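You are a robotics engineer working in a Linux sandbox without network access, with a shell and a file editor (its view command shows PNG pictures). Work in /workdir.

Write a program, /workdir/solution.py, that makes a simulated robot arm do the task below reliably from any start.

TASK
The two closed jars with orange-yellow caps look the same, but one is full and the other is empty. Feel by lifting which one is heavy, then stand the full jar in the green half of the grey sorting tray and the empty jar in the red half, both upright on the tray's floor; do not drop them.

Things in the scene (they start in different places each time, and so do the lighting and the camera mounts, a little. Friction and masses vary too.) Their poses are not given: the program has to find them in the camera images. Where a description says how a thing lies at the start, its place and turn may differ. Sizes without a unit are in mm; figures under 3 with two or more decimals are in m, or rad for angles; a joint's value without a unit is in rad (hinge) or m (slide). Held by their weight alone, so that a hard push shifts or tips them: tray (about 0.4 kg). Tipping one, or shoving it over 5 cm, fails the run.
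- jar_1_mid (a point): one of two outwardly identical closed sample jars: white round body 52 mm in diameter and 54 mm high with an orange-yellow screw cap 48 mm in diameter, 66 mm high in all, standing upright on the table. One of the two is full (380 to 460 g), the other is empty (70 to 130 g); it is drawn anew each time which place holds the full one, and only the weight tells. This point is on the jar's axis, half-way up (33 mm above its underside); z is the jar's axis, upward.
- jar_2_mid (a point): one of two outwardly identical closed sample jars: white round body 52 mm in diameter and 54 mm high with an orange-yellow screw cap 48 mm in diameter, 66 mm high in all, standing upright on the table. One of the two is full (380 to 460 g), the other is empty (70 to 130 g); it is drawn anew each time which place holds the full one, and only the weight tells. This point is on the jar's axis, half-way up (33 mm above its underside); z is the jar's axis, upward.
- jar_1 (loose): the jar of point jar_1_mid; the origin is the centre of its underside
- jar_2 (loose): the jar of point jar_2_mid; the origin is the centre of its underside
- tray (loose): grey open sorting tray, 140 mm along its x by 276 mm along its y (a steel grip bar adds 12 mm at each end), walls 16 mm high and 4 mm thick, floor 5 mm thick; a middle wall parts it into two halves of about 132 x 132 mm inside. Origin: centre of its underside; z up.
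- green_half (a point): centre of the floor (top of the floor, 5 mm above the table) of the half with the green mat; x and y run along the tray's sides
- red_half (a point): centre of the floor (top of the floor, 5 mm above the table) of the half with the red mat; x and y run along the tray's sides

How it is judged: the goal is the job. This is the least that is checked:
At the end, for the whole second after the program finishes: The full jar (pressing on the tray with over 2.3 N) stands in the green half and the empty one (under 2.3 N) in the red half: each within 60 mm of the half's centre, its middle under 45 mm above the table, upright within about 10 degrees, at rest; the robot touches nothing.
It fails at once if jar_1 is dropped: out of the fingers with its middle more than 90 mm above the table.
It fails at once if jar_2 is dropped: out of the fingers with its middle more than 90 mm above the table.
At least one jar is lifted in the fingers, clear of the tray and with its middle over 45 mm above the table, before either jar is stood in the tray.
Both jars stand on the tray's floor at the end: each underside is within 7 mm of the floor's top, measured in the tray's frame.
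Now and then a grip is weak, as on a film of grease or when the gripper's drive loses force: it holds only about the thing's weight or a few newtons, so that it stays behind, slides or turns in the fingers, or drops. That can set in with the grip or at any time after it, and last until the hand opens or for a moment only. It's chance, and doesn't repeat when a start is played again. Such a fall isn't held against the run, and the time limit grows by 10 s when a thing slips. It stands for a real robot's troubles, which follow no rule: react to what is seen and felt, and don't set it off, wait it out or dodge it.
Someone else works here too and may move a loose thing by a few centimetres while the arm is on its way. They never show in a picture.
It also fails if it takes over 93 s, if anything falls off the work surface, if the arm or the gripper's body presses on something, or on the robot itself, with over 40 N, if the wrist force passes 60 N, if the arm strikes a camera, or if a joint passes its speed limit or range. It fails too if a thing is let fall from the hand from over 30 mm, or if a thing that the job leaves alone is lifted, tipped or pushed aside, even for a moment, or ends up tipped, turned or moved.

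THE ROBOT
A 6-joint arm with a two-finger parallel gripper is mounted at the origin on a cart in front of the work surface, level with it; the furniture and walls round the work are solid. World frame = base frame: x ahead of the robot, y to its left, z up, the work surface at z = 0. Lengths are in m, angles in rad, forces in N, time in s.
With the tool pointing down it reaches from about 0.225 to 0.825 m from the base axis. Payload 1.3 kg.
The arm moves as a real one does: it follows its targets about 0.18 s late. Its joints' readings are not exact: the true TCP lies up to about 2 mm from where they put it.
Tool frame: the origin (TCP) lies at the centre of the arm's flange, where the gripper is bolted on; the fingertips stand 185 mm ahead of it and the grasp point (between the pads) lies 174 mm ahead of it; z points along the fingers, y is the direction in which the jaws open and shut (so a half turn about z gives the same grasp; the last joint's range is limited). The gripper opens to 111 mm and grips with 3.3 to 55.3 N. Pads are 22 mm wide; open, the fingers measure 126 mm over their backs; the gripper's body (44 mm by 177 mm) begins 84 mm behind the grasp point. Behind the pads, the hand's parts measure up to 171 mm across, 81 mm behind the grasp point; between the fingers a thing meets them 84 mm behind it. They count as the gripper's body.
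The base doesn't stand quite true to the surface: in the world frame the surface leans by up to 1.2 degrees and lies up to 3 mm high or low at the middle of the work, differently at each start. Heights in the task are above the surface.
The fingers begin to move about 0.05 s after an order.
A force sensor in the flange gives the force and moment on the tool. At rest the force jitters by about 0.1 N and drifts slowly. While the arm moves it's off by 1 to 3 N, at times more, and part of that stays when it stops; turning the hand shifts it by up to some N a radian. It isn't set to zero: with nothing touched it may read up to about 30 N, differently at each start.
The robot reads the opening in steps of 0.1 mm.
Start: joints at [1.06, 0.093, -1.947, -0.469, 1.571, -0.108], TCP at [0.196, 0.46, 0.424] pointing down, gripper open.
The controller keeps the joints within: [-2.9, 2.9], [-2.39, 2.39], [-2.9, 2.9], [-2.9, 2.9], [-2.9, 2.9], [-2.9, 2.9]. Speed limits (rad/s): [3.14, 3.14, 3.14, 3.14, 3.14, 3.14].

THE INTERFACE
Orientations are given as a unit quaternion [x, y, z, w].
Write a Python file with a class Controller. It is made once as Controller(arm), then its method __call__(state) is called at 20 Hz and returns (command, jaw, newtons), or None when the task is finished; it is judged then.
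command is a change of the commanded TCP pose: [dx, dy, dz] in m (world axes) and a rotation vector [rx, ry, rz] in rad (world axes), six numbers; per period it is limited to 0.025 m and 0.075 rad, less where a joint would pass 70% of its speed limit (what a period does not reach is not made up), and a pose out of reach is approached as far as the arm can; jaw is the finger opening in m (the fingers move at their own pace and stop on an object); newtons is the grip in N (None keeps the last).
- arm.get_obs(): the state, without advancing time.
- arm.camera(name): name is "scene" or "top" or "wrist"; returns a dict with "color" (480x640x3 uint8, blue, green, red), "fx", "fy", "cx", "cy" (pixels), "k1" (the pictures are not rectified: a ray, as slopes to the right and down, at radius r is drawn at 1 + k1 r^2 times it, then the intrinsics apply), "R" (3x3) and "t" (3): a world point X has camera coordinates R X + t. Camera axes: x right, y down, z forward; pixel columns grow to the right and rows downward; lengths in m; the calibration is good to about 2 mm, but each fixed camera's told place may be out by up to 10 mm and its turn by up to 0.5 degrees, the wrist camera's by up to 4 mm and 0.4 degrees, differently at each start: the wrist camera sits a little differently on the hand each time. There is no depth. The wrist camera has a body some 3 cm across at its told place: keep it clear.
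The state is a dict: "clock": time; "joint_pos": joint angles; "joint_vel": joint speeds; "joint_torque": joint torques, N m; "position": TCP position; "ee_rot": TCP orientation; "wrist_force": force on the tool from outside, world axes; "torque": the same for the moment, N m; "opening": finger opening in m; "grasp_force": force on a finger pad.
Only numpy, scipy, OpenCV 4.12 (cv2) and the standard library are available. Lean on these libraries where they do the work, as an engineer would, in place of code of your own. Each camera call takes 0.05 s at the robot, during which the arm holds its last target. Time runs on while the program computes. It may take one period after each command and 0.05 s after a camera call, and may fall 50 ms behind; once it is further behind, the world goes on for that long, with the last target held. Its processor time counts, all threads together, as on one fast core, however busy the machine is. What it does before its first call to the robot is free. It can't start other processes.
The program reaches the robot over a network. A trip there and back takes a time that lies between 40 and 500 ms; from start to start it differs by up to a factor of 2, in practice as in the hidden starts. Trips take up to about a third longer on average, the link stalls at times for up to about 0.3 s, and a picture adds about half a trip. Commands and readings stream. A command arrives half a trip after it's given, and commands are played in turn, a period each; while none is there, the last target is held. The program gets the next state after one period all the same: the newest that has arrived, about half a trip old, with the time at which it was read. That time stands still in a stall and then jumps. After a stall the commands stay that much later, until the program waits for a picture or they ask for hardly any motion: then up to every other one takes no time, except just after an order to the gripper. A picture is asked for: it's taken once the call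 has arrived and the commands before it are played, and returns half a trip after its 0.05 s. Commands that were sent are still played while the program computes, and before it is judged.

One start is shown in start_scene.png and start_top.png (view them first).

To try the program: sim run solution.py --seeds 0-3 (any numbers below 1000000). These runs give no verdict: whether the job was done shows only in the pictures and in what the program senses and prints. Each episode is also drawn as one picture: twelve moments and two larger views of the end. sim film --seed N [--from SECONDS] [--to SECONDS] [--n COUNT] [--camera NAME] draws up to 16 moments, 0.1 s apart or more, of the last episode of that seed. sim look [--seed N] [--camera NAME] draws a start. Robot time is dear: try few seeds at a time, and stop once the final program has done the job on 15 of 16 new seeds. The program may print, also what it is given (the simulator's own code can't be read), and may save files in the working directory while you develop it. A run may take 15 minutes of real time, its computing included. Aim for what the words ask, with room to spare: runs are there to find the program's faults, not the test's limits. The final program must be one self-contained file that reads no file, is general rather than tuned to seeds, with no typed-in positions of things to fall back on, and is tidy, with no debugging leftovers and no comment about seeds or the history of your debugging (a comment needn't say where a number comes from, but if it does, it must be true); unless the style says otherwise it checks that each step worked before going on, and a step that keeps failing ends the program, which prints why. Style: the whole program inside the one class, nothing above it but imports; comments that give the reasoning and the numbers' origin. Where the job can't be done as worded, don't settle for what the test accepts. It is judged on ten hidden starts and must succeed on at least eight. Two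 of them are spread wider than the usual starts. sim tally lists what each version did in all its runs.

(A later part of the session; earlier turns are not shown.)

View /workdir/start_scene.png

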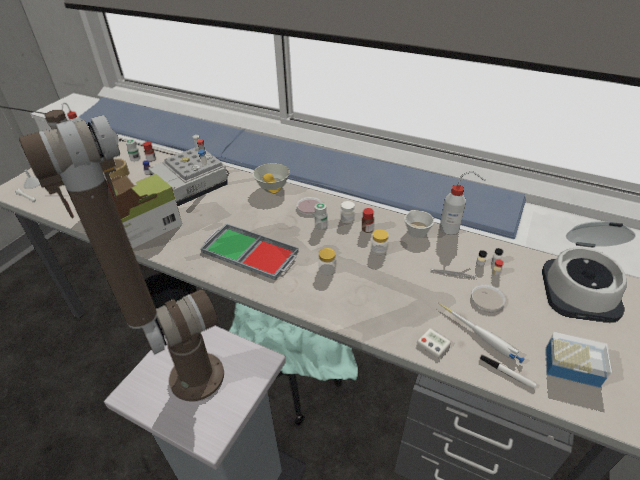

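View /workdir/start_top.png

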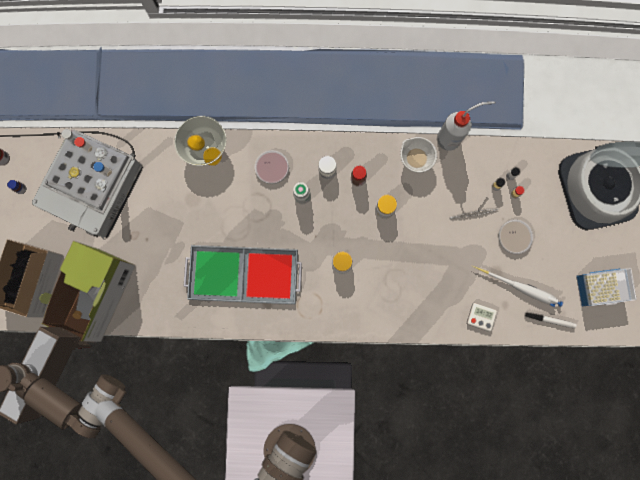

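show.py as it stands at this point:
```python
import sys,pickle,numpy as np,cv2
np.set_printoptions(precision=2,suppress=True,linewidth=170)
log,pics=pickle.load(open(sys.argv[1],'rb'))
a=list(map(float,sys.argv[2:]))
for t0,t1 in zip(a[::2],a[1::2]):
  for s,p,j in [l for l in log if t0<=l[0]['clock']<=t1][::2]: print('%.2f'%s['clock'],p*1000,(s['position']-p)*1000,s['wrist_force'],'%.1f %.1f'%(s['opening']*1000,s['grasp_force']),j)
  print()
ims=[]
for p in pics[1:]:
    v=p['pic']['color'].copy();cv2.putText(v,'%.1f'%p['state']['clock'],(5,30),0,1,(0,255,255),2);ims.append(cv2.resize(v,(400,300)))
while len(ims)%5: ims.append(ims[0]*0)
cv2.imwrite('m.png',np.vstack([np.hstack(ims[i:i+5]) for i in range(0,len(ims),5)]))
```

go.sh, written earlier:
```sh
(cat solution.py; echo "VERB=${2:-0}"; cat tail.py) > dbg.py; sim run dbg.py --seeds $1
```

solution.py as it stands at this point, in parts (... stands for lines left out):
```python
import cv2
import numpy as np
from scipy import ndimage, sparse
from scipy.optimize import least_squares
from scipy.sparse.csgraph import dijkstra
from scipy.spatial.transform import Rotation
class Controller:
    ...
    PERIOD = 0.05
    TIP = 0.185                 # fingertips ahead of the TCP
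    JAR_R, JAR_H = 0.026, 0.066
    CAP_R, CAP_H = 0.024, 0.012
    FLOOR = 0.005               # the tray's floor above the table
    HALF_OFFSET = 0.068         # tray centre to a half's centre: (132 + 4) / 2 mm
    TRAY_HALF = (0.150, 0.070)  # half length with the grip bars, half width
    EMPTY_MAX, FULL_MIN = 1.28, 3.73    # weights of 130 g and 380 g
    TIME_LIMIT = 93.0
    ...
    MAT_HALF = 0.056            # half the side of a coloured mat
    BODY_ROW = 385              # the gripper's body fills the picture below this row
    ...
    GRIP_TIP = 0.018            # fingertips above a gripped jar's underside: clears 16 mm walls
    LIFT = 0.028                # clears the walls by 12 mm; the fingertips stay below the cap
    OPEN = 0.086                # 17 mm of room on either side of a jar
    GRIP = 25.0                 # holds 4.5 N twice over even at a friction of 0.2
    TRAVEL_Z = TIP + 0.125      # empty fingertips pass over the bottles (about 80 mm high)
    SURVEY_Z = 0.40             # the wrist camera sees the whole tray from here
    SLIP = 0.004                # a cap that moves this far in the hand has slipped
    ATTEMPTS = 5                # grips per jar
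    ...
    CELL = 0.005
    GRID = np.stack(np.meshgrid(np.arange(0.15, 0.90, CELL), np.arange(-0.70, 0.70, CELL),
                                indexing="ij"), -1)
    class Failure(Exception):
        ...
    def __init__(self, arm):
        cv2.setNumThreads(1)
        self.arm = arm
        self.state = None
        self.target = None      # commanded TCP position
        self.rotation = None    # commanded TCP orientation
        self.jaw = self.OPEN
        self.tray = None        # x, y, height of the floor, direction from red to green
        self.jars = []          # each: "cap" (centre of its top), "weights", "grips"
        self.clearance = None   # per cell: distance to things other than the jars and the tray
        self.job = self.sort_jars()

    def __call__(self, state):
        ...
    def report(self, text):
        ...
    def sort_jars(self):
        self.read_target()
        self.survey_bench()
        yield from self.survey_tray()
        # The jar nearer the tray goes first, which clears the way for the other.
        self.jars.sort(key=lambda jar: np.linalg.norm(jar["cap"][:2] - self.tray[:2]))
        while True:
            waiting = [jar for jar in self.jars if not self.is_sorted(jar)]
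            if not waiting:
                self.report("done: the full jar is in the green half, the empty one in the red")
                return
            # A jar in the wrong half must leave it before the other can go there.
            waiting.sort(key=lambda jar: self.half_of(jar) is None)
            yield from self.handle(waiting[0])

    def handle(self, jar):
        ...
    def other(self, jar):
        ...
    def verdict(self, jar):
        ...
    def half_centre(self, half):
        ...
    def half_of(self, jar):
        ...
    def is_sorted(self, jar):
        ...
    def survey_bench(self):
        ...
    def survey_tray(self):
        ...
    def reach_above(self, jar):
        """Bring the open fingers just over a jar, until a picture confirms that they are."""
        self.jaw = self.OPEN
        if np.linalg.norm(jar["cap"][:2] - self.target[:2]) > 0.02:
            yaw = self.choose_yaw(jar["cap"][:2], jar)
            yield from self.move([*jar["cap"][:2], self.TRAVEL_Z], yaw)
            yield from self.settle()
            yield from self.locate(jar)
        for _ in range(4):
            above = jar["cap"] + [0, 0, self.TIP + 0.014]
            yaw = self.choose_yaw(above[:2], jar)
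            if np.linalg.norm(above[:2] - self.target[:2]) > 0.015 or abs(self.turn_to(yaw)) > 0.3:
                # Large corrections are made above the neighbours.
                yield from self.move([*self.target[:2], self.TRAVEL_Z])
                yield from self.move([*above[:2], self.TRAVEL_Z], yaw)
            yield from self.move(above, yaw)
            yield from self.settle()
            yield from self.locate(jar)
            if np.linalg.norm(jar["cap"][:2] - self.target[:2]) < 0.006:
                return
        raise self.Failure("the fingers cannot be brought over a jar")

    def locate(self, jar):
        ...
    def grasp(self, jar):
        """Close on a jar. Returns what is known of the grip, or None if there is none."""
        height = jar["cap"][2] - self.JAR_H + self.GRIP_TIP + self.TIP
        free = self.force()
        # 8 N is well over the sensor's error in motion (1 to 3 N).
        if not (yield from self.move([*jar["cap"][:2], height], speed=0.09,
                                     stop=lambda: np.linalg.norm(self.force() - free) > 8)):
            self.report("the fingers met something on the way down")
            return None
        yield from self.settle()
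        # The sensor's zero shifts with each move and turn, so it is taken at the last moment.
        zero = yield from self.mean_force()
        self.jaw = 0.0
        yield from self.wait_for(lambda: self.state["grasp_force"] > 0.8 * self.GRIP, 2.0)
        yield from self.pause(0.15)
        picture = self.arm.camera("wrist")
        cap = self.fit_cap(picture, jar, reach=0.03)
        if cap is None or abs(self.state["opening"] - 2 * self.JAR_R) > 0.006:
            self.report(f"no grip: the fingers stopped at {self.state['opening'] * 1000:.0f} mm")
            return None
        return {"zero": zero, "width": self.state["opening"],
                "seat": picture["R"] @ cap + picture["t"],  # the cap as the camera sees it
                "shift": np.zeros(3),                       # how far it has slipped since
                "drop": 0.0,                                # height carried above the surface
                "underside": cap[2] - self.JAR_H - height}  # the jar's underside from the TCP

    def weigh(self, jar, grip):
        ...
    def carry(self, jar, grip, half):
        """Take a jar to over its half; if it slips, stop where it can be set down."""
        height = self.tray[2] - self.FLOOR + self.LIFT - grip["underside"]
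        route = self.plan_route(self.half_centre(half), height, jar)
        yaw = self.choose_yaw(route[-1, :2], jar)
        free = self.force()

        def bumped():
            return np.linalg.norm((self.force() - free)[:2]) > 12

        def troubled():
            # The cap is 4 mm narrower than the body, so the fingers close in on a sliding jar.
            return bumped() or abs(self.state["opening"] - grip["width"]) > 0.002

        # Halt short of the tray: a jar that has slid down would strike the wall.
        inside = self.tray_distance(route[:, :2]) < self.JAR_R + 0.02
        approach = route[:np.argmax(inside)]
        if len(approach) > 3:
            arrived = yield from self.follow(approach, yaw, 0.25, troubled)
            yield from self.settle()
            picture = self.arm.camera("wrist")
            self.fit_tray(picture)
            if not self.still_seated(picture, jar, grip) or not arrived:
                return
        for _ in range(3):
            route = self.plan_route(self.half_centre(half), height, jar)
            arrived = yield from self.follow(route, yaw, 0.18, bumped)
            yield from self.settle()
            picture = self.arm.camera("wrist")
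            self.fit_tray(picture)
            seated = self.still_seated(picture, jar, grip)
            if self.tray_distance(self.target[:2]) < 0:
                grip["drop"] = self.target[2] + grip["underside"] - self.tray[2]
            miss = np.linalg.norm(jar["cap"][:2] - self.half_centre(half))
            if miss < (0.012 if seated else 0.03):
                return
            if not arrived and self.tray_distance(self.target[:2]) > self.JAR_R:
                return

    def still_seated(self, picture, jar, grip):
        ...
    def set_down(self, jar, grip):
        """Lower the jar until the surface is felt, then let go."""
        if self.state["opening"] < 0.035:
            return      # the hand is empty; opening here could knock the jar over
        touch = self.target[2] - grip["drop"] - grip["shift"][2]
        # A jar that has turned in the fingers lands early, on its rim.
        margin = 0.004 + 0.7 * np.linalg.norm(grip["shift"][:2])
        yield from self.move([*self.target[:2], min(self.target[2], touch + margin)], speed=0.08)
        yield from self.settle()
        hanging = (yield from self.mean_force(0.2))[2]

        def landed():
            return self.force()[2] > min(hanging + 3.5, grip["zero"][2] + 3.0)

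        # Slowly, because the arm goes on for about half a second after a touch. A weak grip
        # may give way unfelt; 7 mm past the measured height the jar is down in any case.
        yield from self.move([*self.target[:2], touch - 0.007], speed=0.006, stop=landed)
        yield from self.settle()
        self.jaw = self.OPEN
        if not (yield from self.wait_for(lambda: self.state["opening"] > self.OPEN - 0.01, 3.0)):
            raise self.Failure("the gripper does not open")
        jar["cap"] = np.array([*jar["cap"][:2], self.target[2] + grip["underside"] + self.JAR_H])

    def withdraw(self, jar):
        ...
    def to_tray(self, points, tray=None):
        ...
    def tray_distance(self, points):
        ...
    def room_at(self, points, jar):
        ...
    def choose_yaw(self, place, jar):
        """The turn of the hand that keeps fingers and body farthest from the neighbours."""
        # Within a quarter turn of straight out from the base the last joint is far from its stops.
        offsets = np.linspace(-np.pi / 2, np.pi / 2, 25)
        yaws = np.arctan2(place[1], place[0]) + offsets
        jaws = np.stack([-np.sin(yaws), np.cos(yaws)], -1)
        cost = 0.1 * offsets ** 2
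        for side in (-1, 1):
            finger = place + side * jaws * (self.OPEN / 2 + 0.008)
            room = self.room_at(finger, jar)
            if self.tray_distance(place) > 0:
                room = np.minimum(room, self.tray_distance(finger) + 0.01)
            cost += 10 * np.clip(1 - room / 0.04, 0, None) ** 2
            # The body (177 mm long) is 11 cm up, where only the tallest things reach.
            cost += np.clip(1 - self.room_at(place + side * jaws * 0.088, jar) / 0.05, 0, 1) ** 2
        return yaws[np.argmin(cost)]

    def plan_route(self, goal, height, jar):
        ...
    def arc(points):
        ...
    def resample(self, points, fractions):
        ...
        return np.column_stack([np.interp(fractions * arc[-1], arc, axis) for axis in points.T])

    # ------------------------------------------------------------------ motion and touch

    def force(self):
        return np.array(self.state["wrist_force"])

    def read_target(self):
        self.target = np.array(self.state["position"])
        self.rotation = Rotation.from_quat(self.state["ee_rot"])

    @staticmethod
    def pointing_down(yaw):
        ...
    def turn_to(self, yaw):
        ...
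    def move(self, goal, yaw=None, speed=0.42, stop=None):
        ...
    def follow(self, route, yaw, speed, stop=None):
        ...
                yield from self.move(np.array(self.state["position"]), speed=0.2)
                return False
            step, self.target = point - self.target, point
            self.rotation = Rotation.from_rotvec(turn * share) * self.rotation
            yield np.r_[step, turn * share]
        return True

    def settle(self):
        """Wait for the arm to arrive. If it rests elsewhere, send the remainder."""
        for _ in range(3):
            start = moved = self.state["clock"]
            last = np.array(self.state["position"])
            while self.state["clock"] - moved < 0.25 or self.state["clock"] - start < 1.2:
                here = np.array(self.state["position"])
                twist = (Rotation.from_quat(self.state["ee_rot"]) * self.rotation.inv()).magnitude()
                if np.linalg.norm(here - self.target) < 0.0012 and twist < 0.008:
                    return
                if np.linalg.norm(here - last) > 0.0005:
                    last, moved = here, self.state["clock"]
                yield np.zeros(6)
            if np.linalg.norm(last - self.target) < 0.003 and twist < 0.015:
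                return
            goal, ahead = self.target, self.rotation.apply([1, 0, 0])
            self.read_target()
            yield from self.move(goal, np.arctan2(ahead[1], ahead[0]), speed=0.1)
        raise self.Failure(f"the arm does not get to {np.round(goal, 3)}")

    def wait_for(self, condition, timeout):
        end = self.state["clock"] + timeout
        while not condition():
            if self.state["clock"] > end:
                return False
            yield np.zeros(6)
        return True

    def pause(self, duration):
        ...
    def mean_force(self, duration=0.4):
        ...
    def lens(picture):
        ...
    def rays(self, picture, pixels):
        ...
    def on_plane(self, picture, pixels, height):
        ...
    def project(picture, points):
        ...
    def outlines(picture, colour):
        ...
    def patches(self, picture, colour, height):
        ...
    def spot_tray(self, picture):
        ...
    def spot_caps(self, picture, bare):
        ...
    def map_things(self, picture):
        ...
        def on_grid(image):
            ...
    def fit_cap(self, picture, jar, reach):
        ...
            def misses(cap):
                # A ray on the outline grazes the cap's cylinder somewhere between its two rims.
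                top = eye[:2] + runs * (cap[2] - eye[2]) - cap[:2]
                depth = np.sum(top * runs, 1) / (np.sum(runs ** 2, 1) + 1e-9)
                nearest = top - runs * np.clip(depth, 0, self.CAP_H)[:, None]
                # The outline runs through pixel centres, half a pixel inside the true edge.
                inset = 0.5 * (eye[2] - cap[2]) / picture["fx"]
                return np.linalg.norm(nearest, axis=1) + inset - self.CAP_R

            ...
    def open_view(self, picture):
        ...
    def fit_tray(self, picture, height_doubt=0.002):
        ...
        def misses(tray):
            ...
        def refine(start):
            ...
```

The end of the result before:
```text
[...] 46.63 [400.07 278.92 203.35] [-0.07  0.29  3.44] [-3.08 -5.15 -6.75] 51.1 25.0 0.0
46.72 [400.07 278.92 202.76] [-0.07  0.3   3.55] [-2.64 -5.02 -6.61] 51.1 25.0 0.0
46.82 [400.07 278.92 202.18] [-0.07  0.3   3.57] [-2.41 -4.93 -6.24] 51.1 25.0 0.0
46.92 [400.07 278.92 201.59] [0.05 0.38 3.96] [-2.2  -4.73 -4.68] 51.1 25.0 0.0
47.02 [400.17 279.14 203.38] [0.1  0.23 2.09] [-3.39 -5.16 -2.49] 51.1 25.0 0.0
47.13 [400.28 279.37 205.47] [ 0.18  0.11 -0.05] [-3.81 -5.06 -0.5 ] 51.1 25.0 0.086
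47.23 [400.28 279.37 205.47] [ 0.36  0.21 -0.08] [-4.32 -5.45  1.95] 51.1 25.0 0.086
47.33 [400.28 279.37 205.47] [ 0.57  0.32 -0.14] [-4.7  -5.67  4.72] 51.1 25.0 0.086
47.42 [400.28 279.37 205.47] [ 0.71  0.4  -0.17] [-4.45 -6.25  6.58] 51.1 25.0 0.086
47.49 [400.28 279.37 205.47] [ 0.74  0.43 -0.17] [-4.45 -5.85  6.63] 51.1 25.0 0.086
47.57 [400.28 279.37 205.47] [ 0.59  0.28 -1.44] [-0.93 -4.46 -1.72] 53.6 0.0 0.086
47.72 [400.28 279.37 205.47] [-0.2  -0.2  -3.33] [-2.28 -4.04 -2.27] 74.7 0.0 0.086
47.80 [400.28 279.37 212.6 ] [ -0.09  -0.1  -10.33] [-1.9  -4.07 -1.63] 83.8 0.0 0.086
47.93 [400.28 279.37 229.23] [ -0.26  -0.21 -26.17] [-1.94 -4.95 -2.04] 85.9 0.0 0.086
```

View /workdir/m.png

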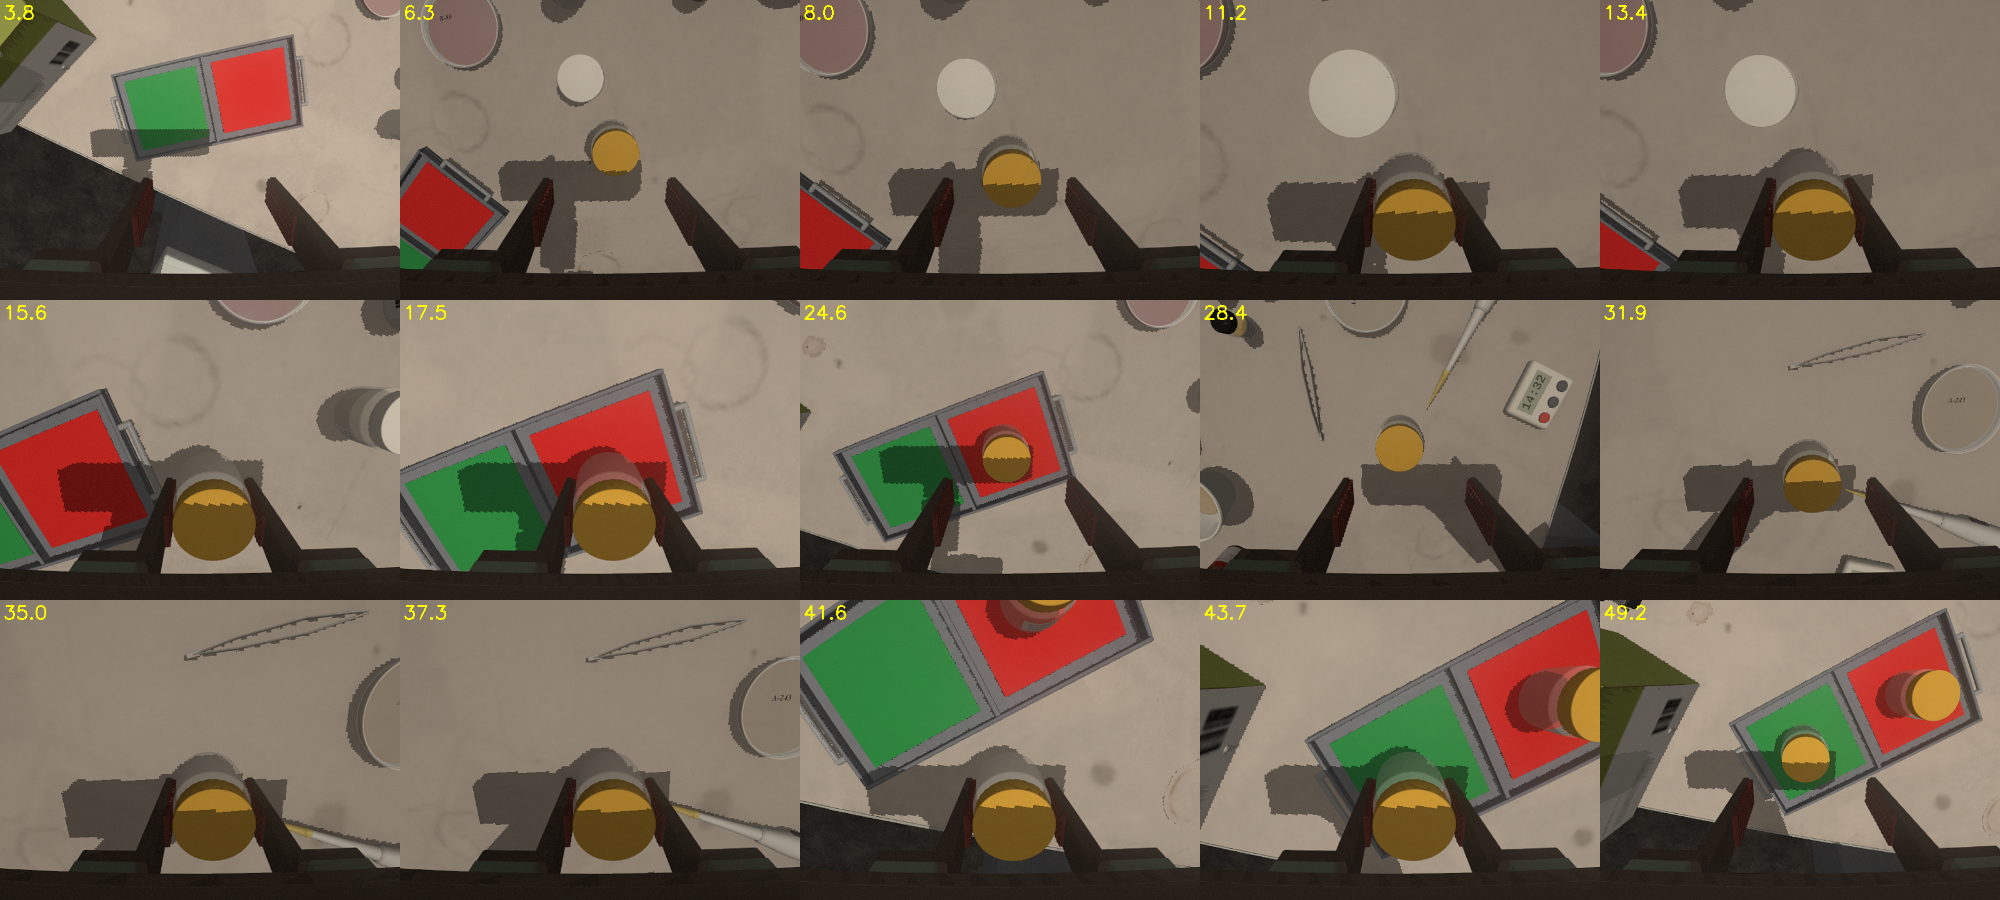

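```bash
cd /workdir; cat > mat.py <<'E'
import sys,pickle,numpy as np,cv2
from solution import Controller
from scipy.optimize import least_squares
np.set_printoptions(precision=4,suppress=True,linewidth=170)
for f in sys.argv[1:]:
  log,pics=pickle.load(open(f,'rb'))
  c=Controller(None)
  for q in pics[1:]:
    p=q['pic'];c.state=q['state'];c.target=q['target'];c.rotation=q['rot'];c.tray=q['tray']
    if c.tray_distance(c.target[:2])>0: continue
    view=c.open_view(p);px=[];of=[]
    for col,o in(('green',.068),('red',-.068)):
      for k in c.outlines(p,col):
        k=k[view[k[:,1],k[:,0]]];px.append(k);of+=[o]*len(k)
    e,r=c.rays(p,np.vstack(px));of=np.array(of)
    def m(t):
      a,b=c.to_tray(e[:2]+r*(t[2]-e[2]),t[:4]);return np.maximum(abs(a-of),abs(b))+.5*(e[2]-t[2])/p['fx']-t[4]
    print(round(c.state['clock'],1),c.target[2].round(3),least_squares(m,np.r_[c.tray,.056],loss='cauchy',f_scale=.001,x_scale=.01).x)
  for s,p,j in log[:70:4]: print(round(s['clock'],2),p,s['position'])
E
python3 mat.py d/run_214510314.pkl
```

```text
3.8 0.4 [0.443  0.2267 0.0054 2.272  0.0558]
17.5 0.229 [0.4432 0.2256 0.007  2.2737 0.0566]
24.6 0.31 [0.4438 0.2261 0.008  2.2727 0.0559]
43.7 0.232 [0.4451 0.226  0.0057 2.2747 0.056 ]
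49.2 0.31 [0.4446 0.2262 0.0044 2.2736 0.056 ]
0.0 [0.196  0.4592 0.4133] [0.1942 0.4614 0.4134]
0.54 [0.2214 0.428  0.4116] [0.1941 0.4614 0.4122]
0.75 [0.2704 0.3677 0.4084] [0.1941 0.4615 0.4137]
0.92 [0.3212 0.3052 0.405 ] [0.1996 0.4564 0.4178]
1.15 [0.3702 0.2449 0.4018] [0.2302 0.4194 0.4192]
1.26 [0.3956 0.2136 0.4001] [0.2552 0.3898 0.4179]
1.52 [0.3974 0.2114 0.4   ] [0.3221 0.3085 0.4138]
1.69 [0.3974 0.2114 0.4   ] [0.3621 0.2574 0.4126]
1.95 [0.3974 0.2114 0.4   ] [0.3941 0.2114 0.4101]
2.15 [0.3974 0.2114 0.4   ] [0.3976 0.2087 0.4088]
2.34 [0.3974 0.2114 0.4   ] [0.3987 0.2095 0.4096]
2.52 [0.3974 0.2114 0.4   ] [0.3991 0.2096 0.4099]
2.7 [0.399  0.2099 0.4084] [0.3993 0.2096 0.4101]
2.94 [0.3974 0.2114 0.4   ] [0.3994 0.2096 0.4102]
3.12 [0.3974 0.2114 0.4   ] [0.3994 0.2096 0.4102]
3.35 [0.3974 0.2114 0.4   ] [0.3997 0.2112 0.4077]
3.53 [0.3974 0.2114 0.4   ] [0.3985 0.2119 0.403 ]
3.66 [0.3974 0.2114 0.4   ] [0.3979 0.2119 0.4016]
```

```bash
cd /workdir; python3 - <<'E'
s=open('solution.py').read()
def rep(a,b):
    global s
    assert s.count(a)==1,a
    s=s.replace(a,b)
rep("""                # The outline runs through pixel centres, half a pixel inside the true edge.
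                inset = 0.5 * (eye[2] - cap[2]) / picture["fx"]""","""                # The outline lies a pixel inside the true edge (measured at several ranges).
                inset = (eye[2] - cap[2]) / picture["fx"]""")
rep("""        cost = 0.1 * offsets ** 2
""","""        cost = 0.1 * offsets ** 2
        if np.linalg.norm(place - self.target[:2]) < 0.05:
            # Once there, the hand turns again only for a real gain.
            cost += [0.5 * abs(self.turn_to(yaw)) for yaw in yaws]
""")
a=s.index("    def settle(self):");b=s.index("    def wait_for(")
s=s[:a]+'''    def settle(self):
        """Wait for the arm to arrive. If it comes to rest elsewhere, that becomes the target."""
        start = moved = self.state["clock"]
        last = np.array(self.state["position"])
        # Orders take up to about a second to show in the readings.
        while self.state["clock"] - moved < 0.25 or self.state["clock"] - start < 1.2:
            here = np.array(self.state["position"])
            twist = (Rotation.from_quat(self.state["ee_rot"]) * self.rotation.inv()).magnitude()
            if np.linalg.norm(here - self.target) < 0.0015 and twist < 0.008:
                return
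            if np.linalg.norm(here - last) > 0.0005:
                last, moved = here, self.state["clock"]
            yield np.zeros(6)
        if np.linalg.norm(self.force() - self.free_force) > 15:
            # Held off by something: stop pressing on it.
            yield from self.move(last)
        else:
            # The controller's target is not ours, as at the start or at the edge of reach.
            self.read_target()

'''+s[b:]
rep("""        self.jaw = self.OPEN
        self.tray = None ""","""        self.jaw = self.OPEN
        self.free_force = None  # the force sensor's reading with nothing touched
        self.tray = None """)
rep("""        self.read_target()
        self.survey_bench()""","""        self.read_target()
        self.free_force = self.force()
        self.survey_bench()""")
rep("""        free = self.force()
        # 8 N is""","""        self.free_force = self.force()
        # 8 N is""")
rep("""        if not (yield from self.move([*jar["cap"][:2], height], speed=0.09,
                                     stop=lambda: np.linalg.norm(self.force() - free) > 8)):""","""        if not (yield from self.move([*jar["cap"][:2], height], speed=0.09,
                                     stop=lambda: self.pushed(8))):""")
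rep("""        free = self.force()

        def bumped():
            return np.linalg.norm((self.force() - free)[:2]) > 12
""","""        self.free_force = self.force()

        def bumped():
            return self.pushed(12)
""")
rep("""        if np.linalg.norm(self.force() - self.free_force) > 15:""","""        if self.pushed(12):""")
rep("""    def read_target(self):""","""    def pushed(self, newtons):
        return np.linalg.norm(self.force() - self.free_force) > newtons

    def read_target(self):""")
rep("""        # Slowly, because the arm goes on for about half a second after a touch. A weak grip
        # may give way unfelt; 7 mm past the measured height the jar is down in any case.
        yield from self.move([*self.target[:2], touch - 0.007], speed=0.006, stop=landed)
        yield from self.settle()
""","""        # The arm goes on for about 0.6 s after a touch and gives at about 3 N/mm (both
        # measured), so 7 mm/s presses with some 13 N. A weak grip may give way unfelt;
        # 12 mm past the measured height the jar is down in any case.
        yield from self.move([*self.target[:2], touch - 0.012], speed=0.007, stop=landed)
        yield from self.pause(0.2)
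""")
open('solution.py','w').write(s)
E
sh go.sh 2-6
```

```text
seed 2: ran (41.45 s)
  peaks (forces smoothed over 0.04 s; joint_speed as a share of its limit): {'wrist_N': 7.42, 'joint_speed': 0.26}; upsets: ['jar_1 was moved 19 mm at 21.1 s']
  printed:
     10.5 s  the jar weighs 1.36 N: red
     17.7 s     touch -4.5 mm  shift [ 0.7  0.4 -0.8]
     19.1 s  the jar stands in the red half
     28.7 s  the jar weighs 4.74 N: green
     38.4 s     touch -1.8 mm  shift [ 0.1  0.  -0. ]
     39.7 s  the jar stands in the green half
     39.7 s  done: the full jar is in the green half, the empty one in the red
    d/run_214615826.pkl
seed 3: ran (40.68 s)
  peaks (forces smoothed over 0.04 s; joint_speed as a share of its limit): {'wrist_N': 7.41, 'joint_speed': 0.27}; upsets: ['jar_1 was moved 25 mm at 4.3 s']
  printed:
     10.3 s  the jar weighs 1.29 N: red
     17.9 s     touch -5.0 mm  shift [ 0.2  0.  -0. ]
     19.2 s  the jar stands in the red half
     28.3 s  the jar weighs 4.67 N: green
     37.5 s     touch -1.2 mm  shift [ 0.1 -0.1 -0. ]
     39.0 s  the jar stands in the green half
     39.0 s  done: the full jar is in the green half, the empty one in the red
    d/run_214614152.pkl
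seed 4: ran (40.45 s)
  peaks (forces smoothed over 0.04 s; joint_speed as a share of its limit): {'wrist_N': 8.71, 'joint_speed': 0.33}
  printed:
     10.7 s  the jar weighs 1.12 N: red
     18.3 s     touch -2.0 mm  shift [0.5 0.1 0.5]
     19.6 s  the jar stands in the red half
     27.8 s  the jar weighs 4.27 N: green
     37.3 s     touch -1.8 mm  shift [0.1 0.1 0.1]
     38.7 s  the jar stands in the green half
     38.7 s  done: the full jar is in the green half, the empty one in the red
    d/run_214617466.pkl
seed 5: ran (48.76 s)
  peaks (forces smoothed over 0.04 s; joint_speed as a share of its limit): {'wrist_N': 13.15, 'joint_speed': 0.32}
  printed:
     12.9 s  the jar weighs 4.71 N: green
     23.0 s     touch -0.9 mm  shift [0.2 0.2 0.6]
     24.5 s  the jar stands in the green half
     34.8 s  the jar weighs 1.55 N: red
     45.4 s     touch -5.2 mm  shift [0.4 0.3 0.6]
     46.8 s  the jar stands in the red half
     46.8 s  done: the full jar is in the green half, the empty one in the red
    d/run_214623250.pkl
seed 6: ran (64.78 s)
  peaks (forces smoothed over 0.04 s; joint_speed as a share of its limit): {'wrist_N': 8.59, 'joint_speed': 0.32}
  printed:
     11.9 s  the jar has slipped by 28 mm
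     14.5 s     touch -2.2 mm  shift [ -0.7   0.4 -28.2]
     15.9 s  the jar is in neither half
     22.2 s  the jar weighs 4.97 N: green
     31.6 s     touch -2.9 mm  shift [0.1 0.1 0. ]
     32.9 s  the jar stands in the green half
     42.3 s  the jar has slipped by 28 mm
     45.1 s     touch -2.8 mm  shift [ -0.2   1.7 -27.9]
     46.4 s  the jar is in neither half
     52.7 s  the jar weighs 1.60 N: red
     61.7 s     touch -2.0 mm  shift [0.4 0.2 0.6]
     63.0 s  the jar stands in the red half
     63.0 s  done: the full jar is in the green half, the empty one in the red
    d/run_214686325.pkl
seed 2 drawn, picture: /workdir/pics/film_7_2.png
seed 3 drawn, picture: /workdir/pics/film_7_3.png
seed 4 drawn, picture: /workdir/pics/film_7_4.png
seed 5 drawn, picture: /workdir/pics/film_7_5.png
seed 6 drawn, picture: /workdir/pics/film_7_6.png
5 run
```

View /workdir/pics/film_7_6.png

```bash
cd /workdir; python3 show.py d/run_214686325.pkl 9 12 | cut -c1-130; sh go.sh 9-16
```

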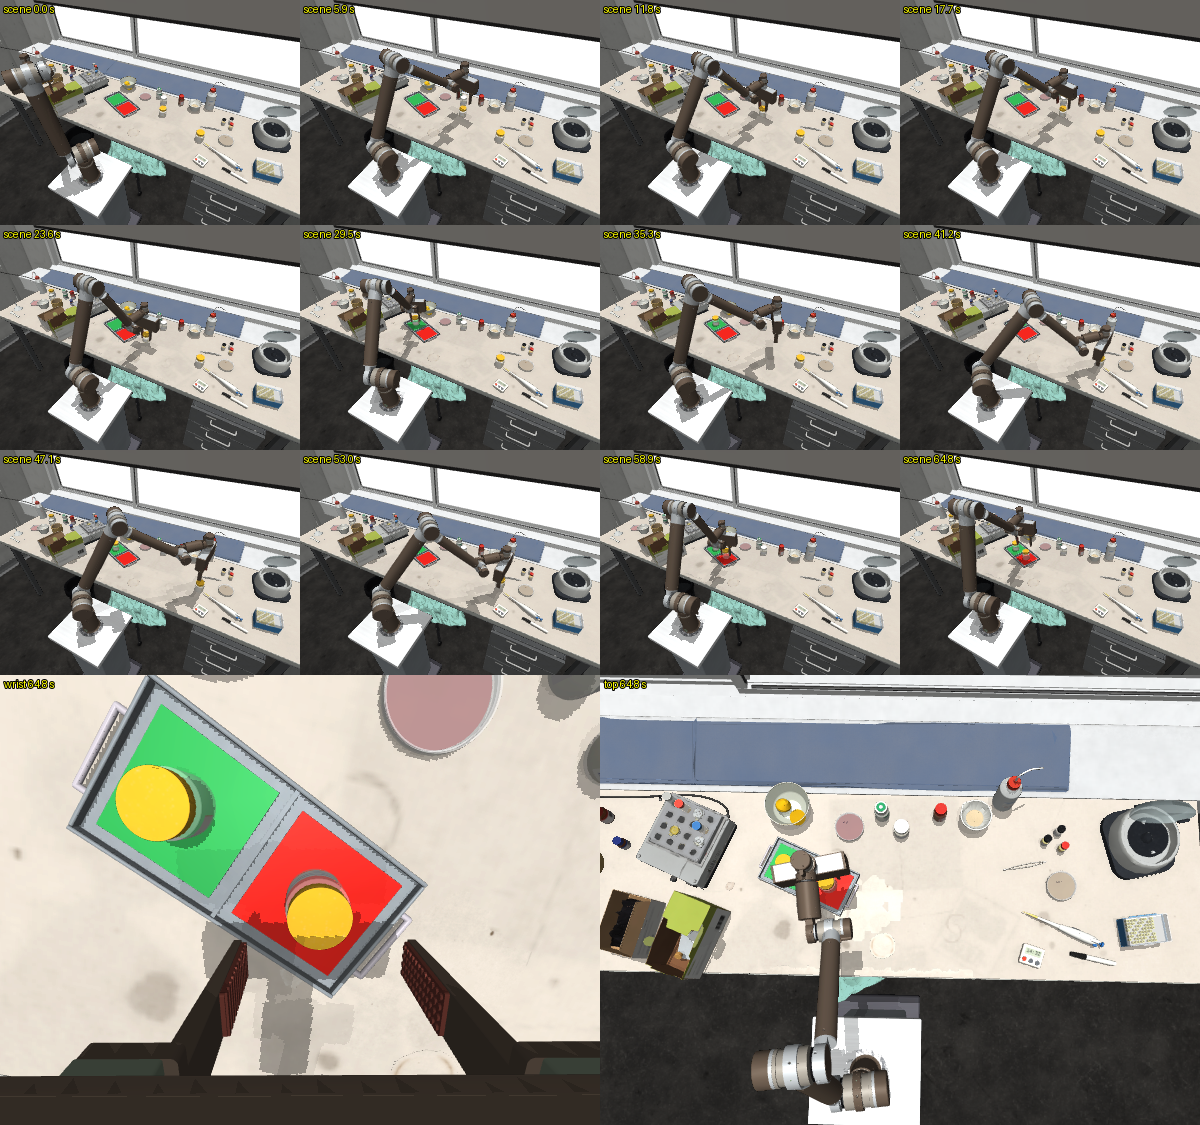

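```text
9.02 [ 593.13 -135.5   204.99] [0.27 1.   1.16] [-0.17  3.57  0.88] 86.1 0.0 0.086
9.12 [ 593.13 -135.5   204.99] [0.31 0.99 0.56] [-0.39  2.95 -0.09] 86.1 0.0 0.086
9.22 [ 593.13 -135.5   204.99] [0.31 0.97 0.36] [-0.72  2.45  0.17] 86.1 0.0 0.086
9.32 [ 593.13 -135.5   204.99] [0.29 0.98 0.23] [-0.42  2.06  0.14] 86.1 0.0 0.086
9.41 [ 593.13 -135.5   204.99] [0.27 0.99 0.14] [-0.04  2.15  0.28] 86.1 0.0 0.086
9.52 [ 593.13 -135.5   204.99] [0.25 0.99 0.07] [-0.57  1.71  0.25] 86.1 0.0 0.0
9.62 [ 593.13 -135.5   204.99] [0.26 1.01 0.06] [-0.23  2.1   0.44] 86.1 0.0 0.0
9.72 [ 593.13 -135.5   204.99] [0.25 0.99 0.03] [-0.5   2.42  0.42] 86.1 0.0 0.0
9.81 [ 593.13 -135.5   204.99] [0.24 1.   0.01] [-0.29  2.25  0.51] 83.4 0.0 0.0
9.93 [ 593.13 -135.5   204.99] [0.25 1.01 0.01] [-0.48  2.23  0.22] 67.4 0.0 0.0
10.00 [ 593.13 -135.5   204.99] [0.25 0.99 0.  ] [-0.52  2.33  0.06] 55.7 0.0 0.0
10.12 [ 593.13 -135.5   204.99] [ 0.24  1.01 -0.01] [-0.58  2.77  0.56] 50.9 25.0 0.0
10.22 [ 593.13 -135.5   206.39] [ 0.24  1.   -1.4 ] [-0.24  2.66  0.58] 50.9 25.0 0.0
10.68 [ 593.13 -135.5   211.99] [ 0.25  1.02 -7.04] [-0.38  2.44  0.21] 51.1 16.0 0.0
10.78 [ 593.13 -135.5   217.59] [  0.26   1.02 -12.62] [-0.24  2.35 -0.14] 51.1 16.0 0.0
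10.85 [ 593.13 -135.5   223.19] [  0.26   1.03 -18.23] [-0.52  2.54  0.15] 51.1 16.0 0.0
10.93 [ 593.13 -135.5   228.79] [  0.25   1.03 -23.83] [-0.59  2.56  0.16] 51.1 16.0 0.0
11.07 [ 593.13 -135.5   232.99] [ -0.23   1.11 -28.12] [-0.38  2.43 -0.71] 51.1 16.0 0.0
11.18 [ 593.13 -135.5   232.99] [ -0.87   1.34 -25.19] [-0.32  2.03 -1.45] 50.9 15.9 0.0
11.27 [ 593.13 -135.5   232.99] [ -1.22   1.45 -18.61] [-0.64  2.14 -1.23] 50.5 16.0 0.0
11.37 [ 593.13 -135.5   232.99] [ -1.6    1.56 -12.63] [-1.24  2.46 -2.71] 50.4 16.0 0.0
11.47 [ 593.13 -135.5   232.99] [-0.75  1.33 -4.98] [-2.93  1.92  4.86] 48.8 16.9 0.0
11.57 [ 593.13 -135.5   232.99] [0.54 0.99 0.2 ] [0.26 1.64 0.86] 46.7 15.9 0.0
11.68 [ 593.13 -135.5   232.99] [0.34 1.05 0.17] [0.34 1.54 0.47] 46.7 16.0 0.0
11.77 [ 593.13 -135.5   232.99] [0.31 1.01 0.16] [0.79 2.42 0.82] 46.7 16.0 0.0
11.87 [ 593.13 -135.5   232.99] [0.3  1.01 0.16] [0.47 2.21 0.51] 46.7 16.0 0.0

seed 9: ran (43.33 s)
  peaks (forces smoothed over 0.04 s; joint_speed as a share of its limit): {'wrist_N': 9.64, 'joint_speed': 0.26}; upsets: ['jar_1 was moved 22 mm at 4.2 s']
  printed:
     11.4 s  the jar weighs 4.44 N: green
     20.5 s     touch -2.2 mm  shift [0.1 0.1 0.1]
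     22.0 s  the jar stands in the green half
     31.4 s  the jar weighs 1.58 N: red
     40.1 s     touch -1.9 mm  shift [0.4 0.4 0.4]
     41.4 s  the jar stands in the red half
     41.4 s  done: the full jar is in the green half, the empty one in the red
    d/run_214742104.pkl
seed 10: ran (44.69 s)
  peaks (forces smoothed over 0.04 s; joint_speed as a share of its limit): {'wrist_N': 10.71, 'joint_speed': 0.36}
  printed:
     12.8 s  the jar weighs 3.44 N: green
     22.5 s     touch -1.7 mm  shift [-0.1  0.1  0.2]
     23.9 s  the jar stands in the green half
     33.2 s  the jar weighs 1.31 N: red
     41.4 s     touch -2.5 mm  shift [0.4 0.1 0.5]
     42.7 s  the jar stands in the red half
     42.7 s  done: the full jar is in the green half, the empty one in the red
    d/run_214743667.pkl
seed 11: ran (42.32 s)
  peaks (forces smoothed over 0.04 s; joint_speed as a share of its limit): {'wrist_N': 9.19, 'joint_speed': 0.27}
  printed:
     11.2 s  the jar weighs 4.17 N: green
     19.2 s     touch -3.7 mm  shift [ 0.1 -0.   0.1]
     20.6 s  the jar stands in the green half
     30.1 s  the jar weighs 1.22 N: red
     39.1 s     touch -1.5 mm  shift [0.3 0.2 0.3]
     40.5 s  the jar stands in the red half
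     40.5 s  done: the full jar is in the green half, the empty one in the red
    d/run_214742286.pkl
seed 12: ran (45.77 s)
  peaks (forces smoothed over 0.04 s; joint_speed as a share of its limit): {'wrist_N': 8.73, 'joint_speed': 0.29}
  printed:
     11.9 s  the jar weighs 1.09 N: red
     21.1 s     touch -2.1 mm  shift [0.3 0.2 0.3]
     22.4 s  the jar stands in the red half
     31.8 s  the jar weighs 4.48 N: green
     42.5 s     touch -3.7 mm  shift [0.1 0.1 0.2]
     43.9 s  the jar stands in the green half
     43.9 s  done: the full jar is in the green half, the empty one in the red
    d/run_214741858.pkl
seed 13: ran (45.14 s)
  peaks (forces smoothed over 0.04 s; joint_speed as a share of its limit): {'wrist_N': 11.34, 'joint_speed': 0.31}; upsets: ['jar_1 was moved 32 mm at 5.2 s']
  printed:
     12.0 s  the jar weighs 1.75 N: red
     20.5 s     touch -3.1 mm  shift [0.4 0.  0.4]
     21.9 s  the jar stands in the red half
     31.6 s  the jar weighs 4.49 N: green
     41.8 s     touch -1.2 mm  shift [ 0.1 -0.   0.2]
     43.1 s  the jar stands in the green half
     43.1 s  done: the full jar is in the green half, the empty one in the red
    d/run_214783824.pkl
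seed 14: ran (44.58 s)
  peaks (forces smoothed over 0.04 s; joint_speed as a share of its limit): {'wrist_N': 11.75, 'joint_speed': 0.33}
  printed:
     11.5 s  the jar weighs 5.43 N: green
     21.5 s     touch -2.5 mm  shift [ 0.4 -0.   0.6]
     22.9 s  the jar stands in the green half
     32.4 s  the jar weighs 1.59 N: red
     41.4 s     touch -2.6 mm  shift [0.5 0.3 0.8]
     42.7 s  the jar stands in the red half
     42.7 s  done: the full jar is in the green half, the empty one in the red
    d/run_214782736.pkl
seed 15: ran (40.88 s)
  peaks (forces smoothed over 0.04 s; joint_speed as a share of its limit): {'wrist_N': 10.74, 'joint_speed': 0.31}
  printed:
     11.7 s  the jar weighs 4.55 N: green
     19.6 s     touch +1.5 mm  shift [0.2 0.1 0. ]
     20.9 s  the jar stands in the green half
     29.8 s  the jar weighs 1.01 N: red
     37.8 s     touch -4.6 mm  shift [0.5 0.3 0.6]
     39.2 s  the jar stands in the red half
     39.2 s  done: the full jar is in the green half, the empty one in the red
    d/run_214782809.pkl
seed 16: ran (47.1 s)
  peaks (forces smoothed over 0.04 s; joint_speed as a share of its limit): {'wrist_N': 11.2, 'joint_speed': 0.3}; upsets: ['jar_1 was moved 20 mm at 4.7 s']
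  printed:
     12.4 s  the jar weighs 1.36 N: red
     21.3 s     touch -1.3 mm  shift [0.3 0.2 0.1]
     22.6 s  the jar stands in the red half
     33.1 s  the jar weighs 4.44 N: green
     43.7 s     touch -2.0 mm  shift [ 0.2 -0.   0.2]
     45.1 s  the jar stands in the green half
     45.1 s  done: the full jar is in the green half, the empty one in the red
    d/run_214786411.pkl
seed 9 drawn, picture: /workdir/pics/film_15_9.png
seed 10 drawn, picture: /workdir/pics/film_15_10.png
seed 11 drawn, picture: /workdir/pics/film_15_11.png
seed 12 drawn, picture: /workdir/pics/film_15_12.png
seed 13 drawn, picture: /workdir/pics/film_15_13.png
seed 14 drawn, picture: /workdir/pics/film_15_14.png
seed 15 drawn, picture: /workdir/pics/film_15_15.png
seed 16 drawn, picture: /workdir/pics/film_15_16.png
8 run
```

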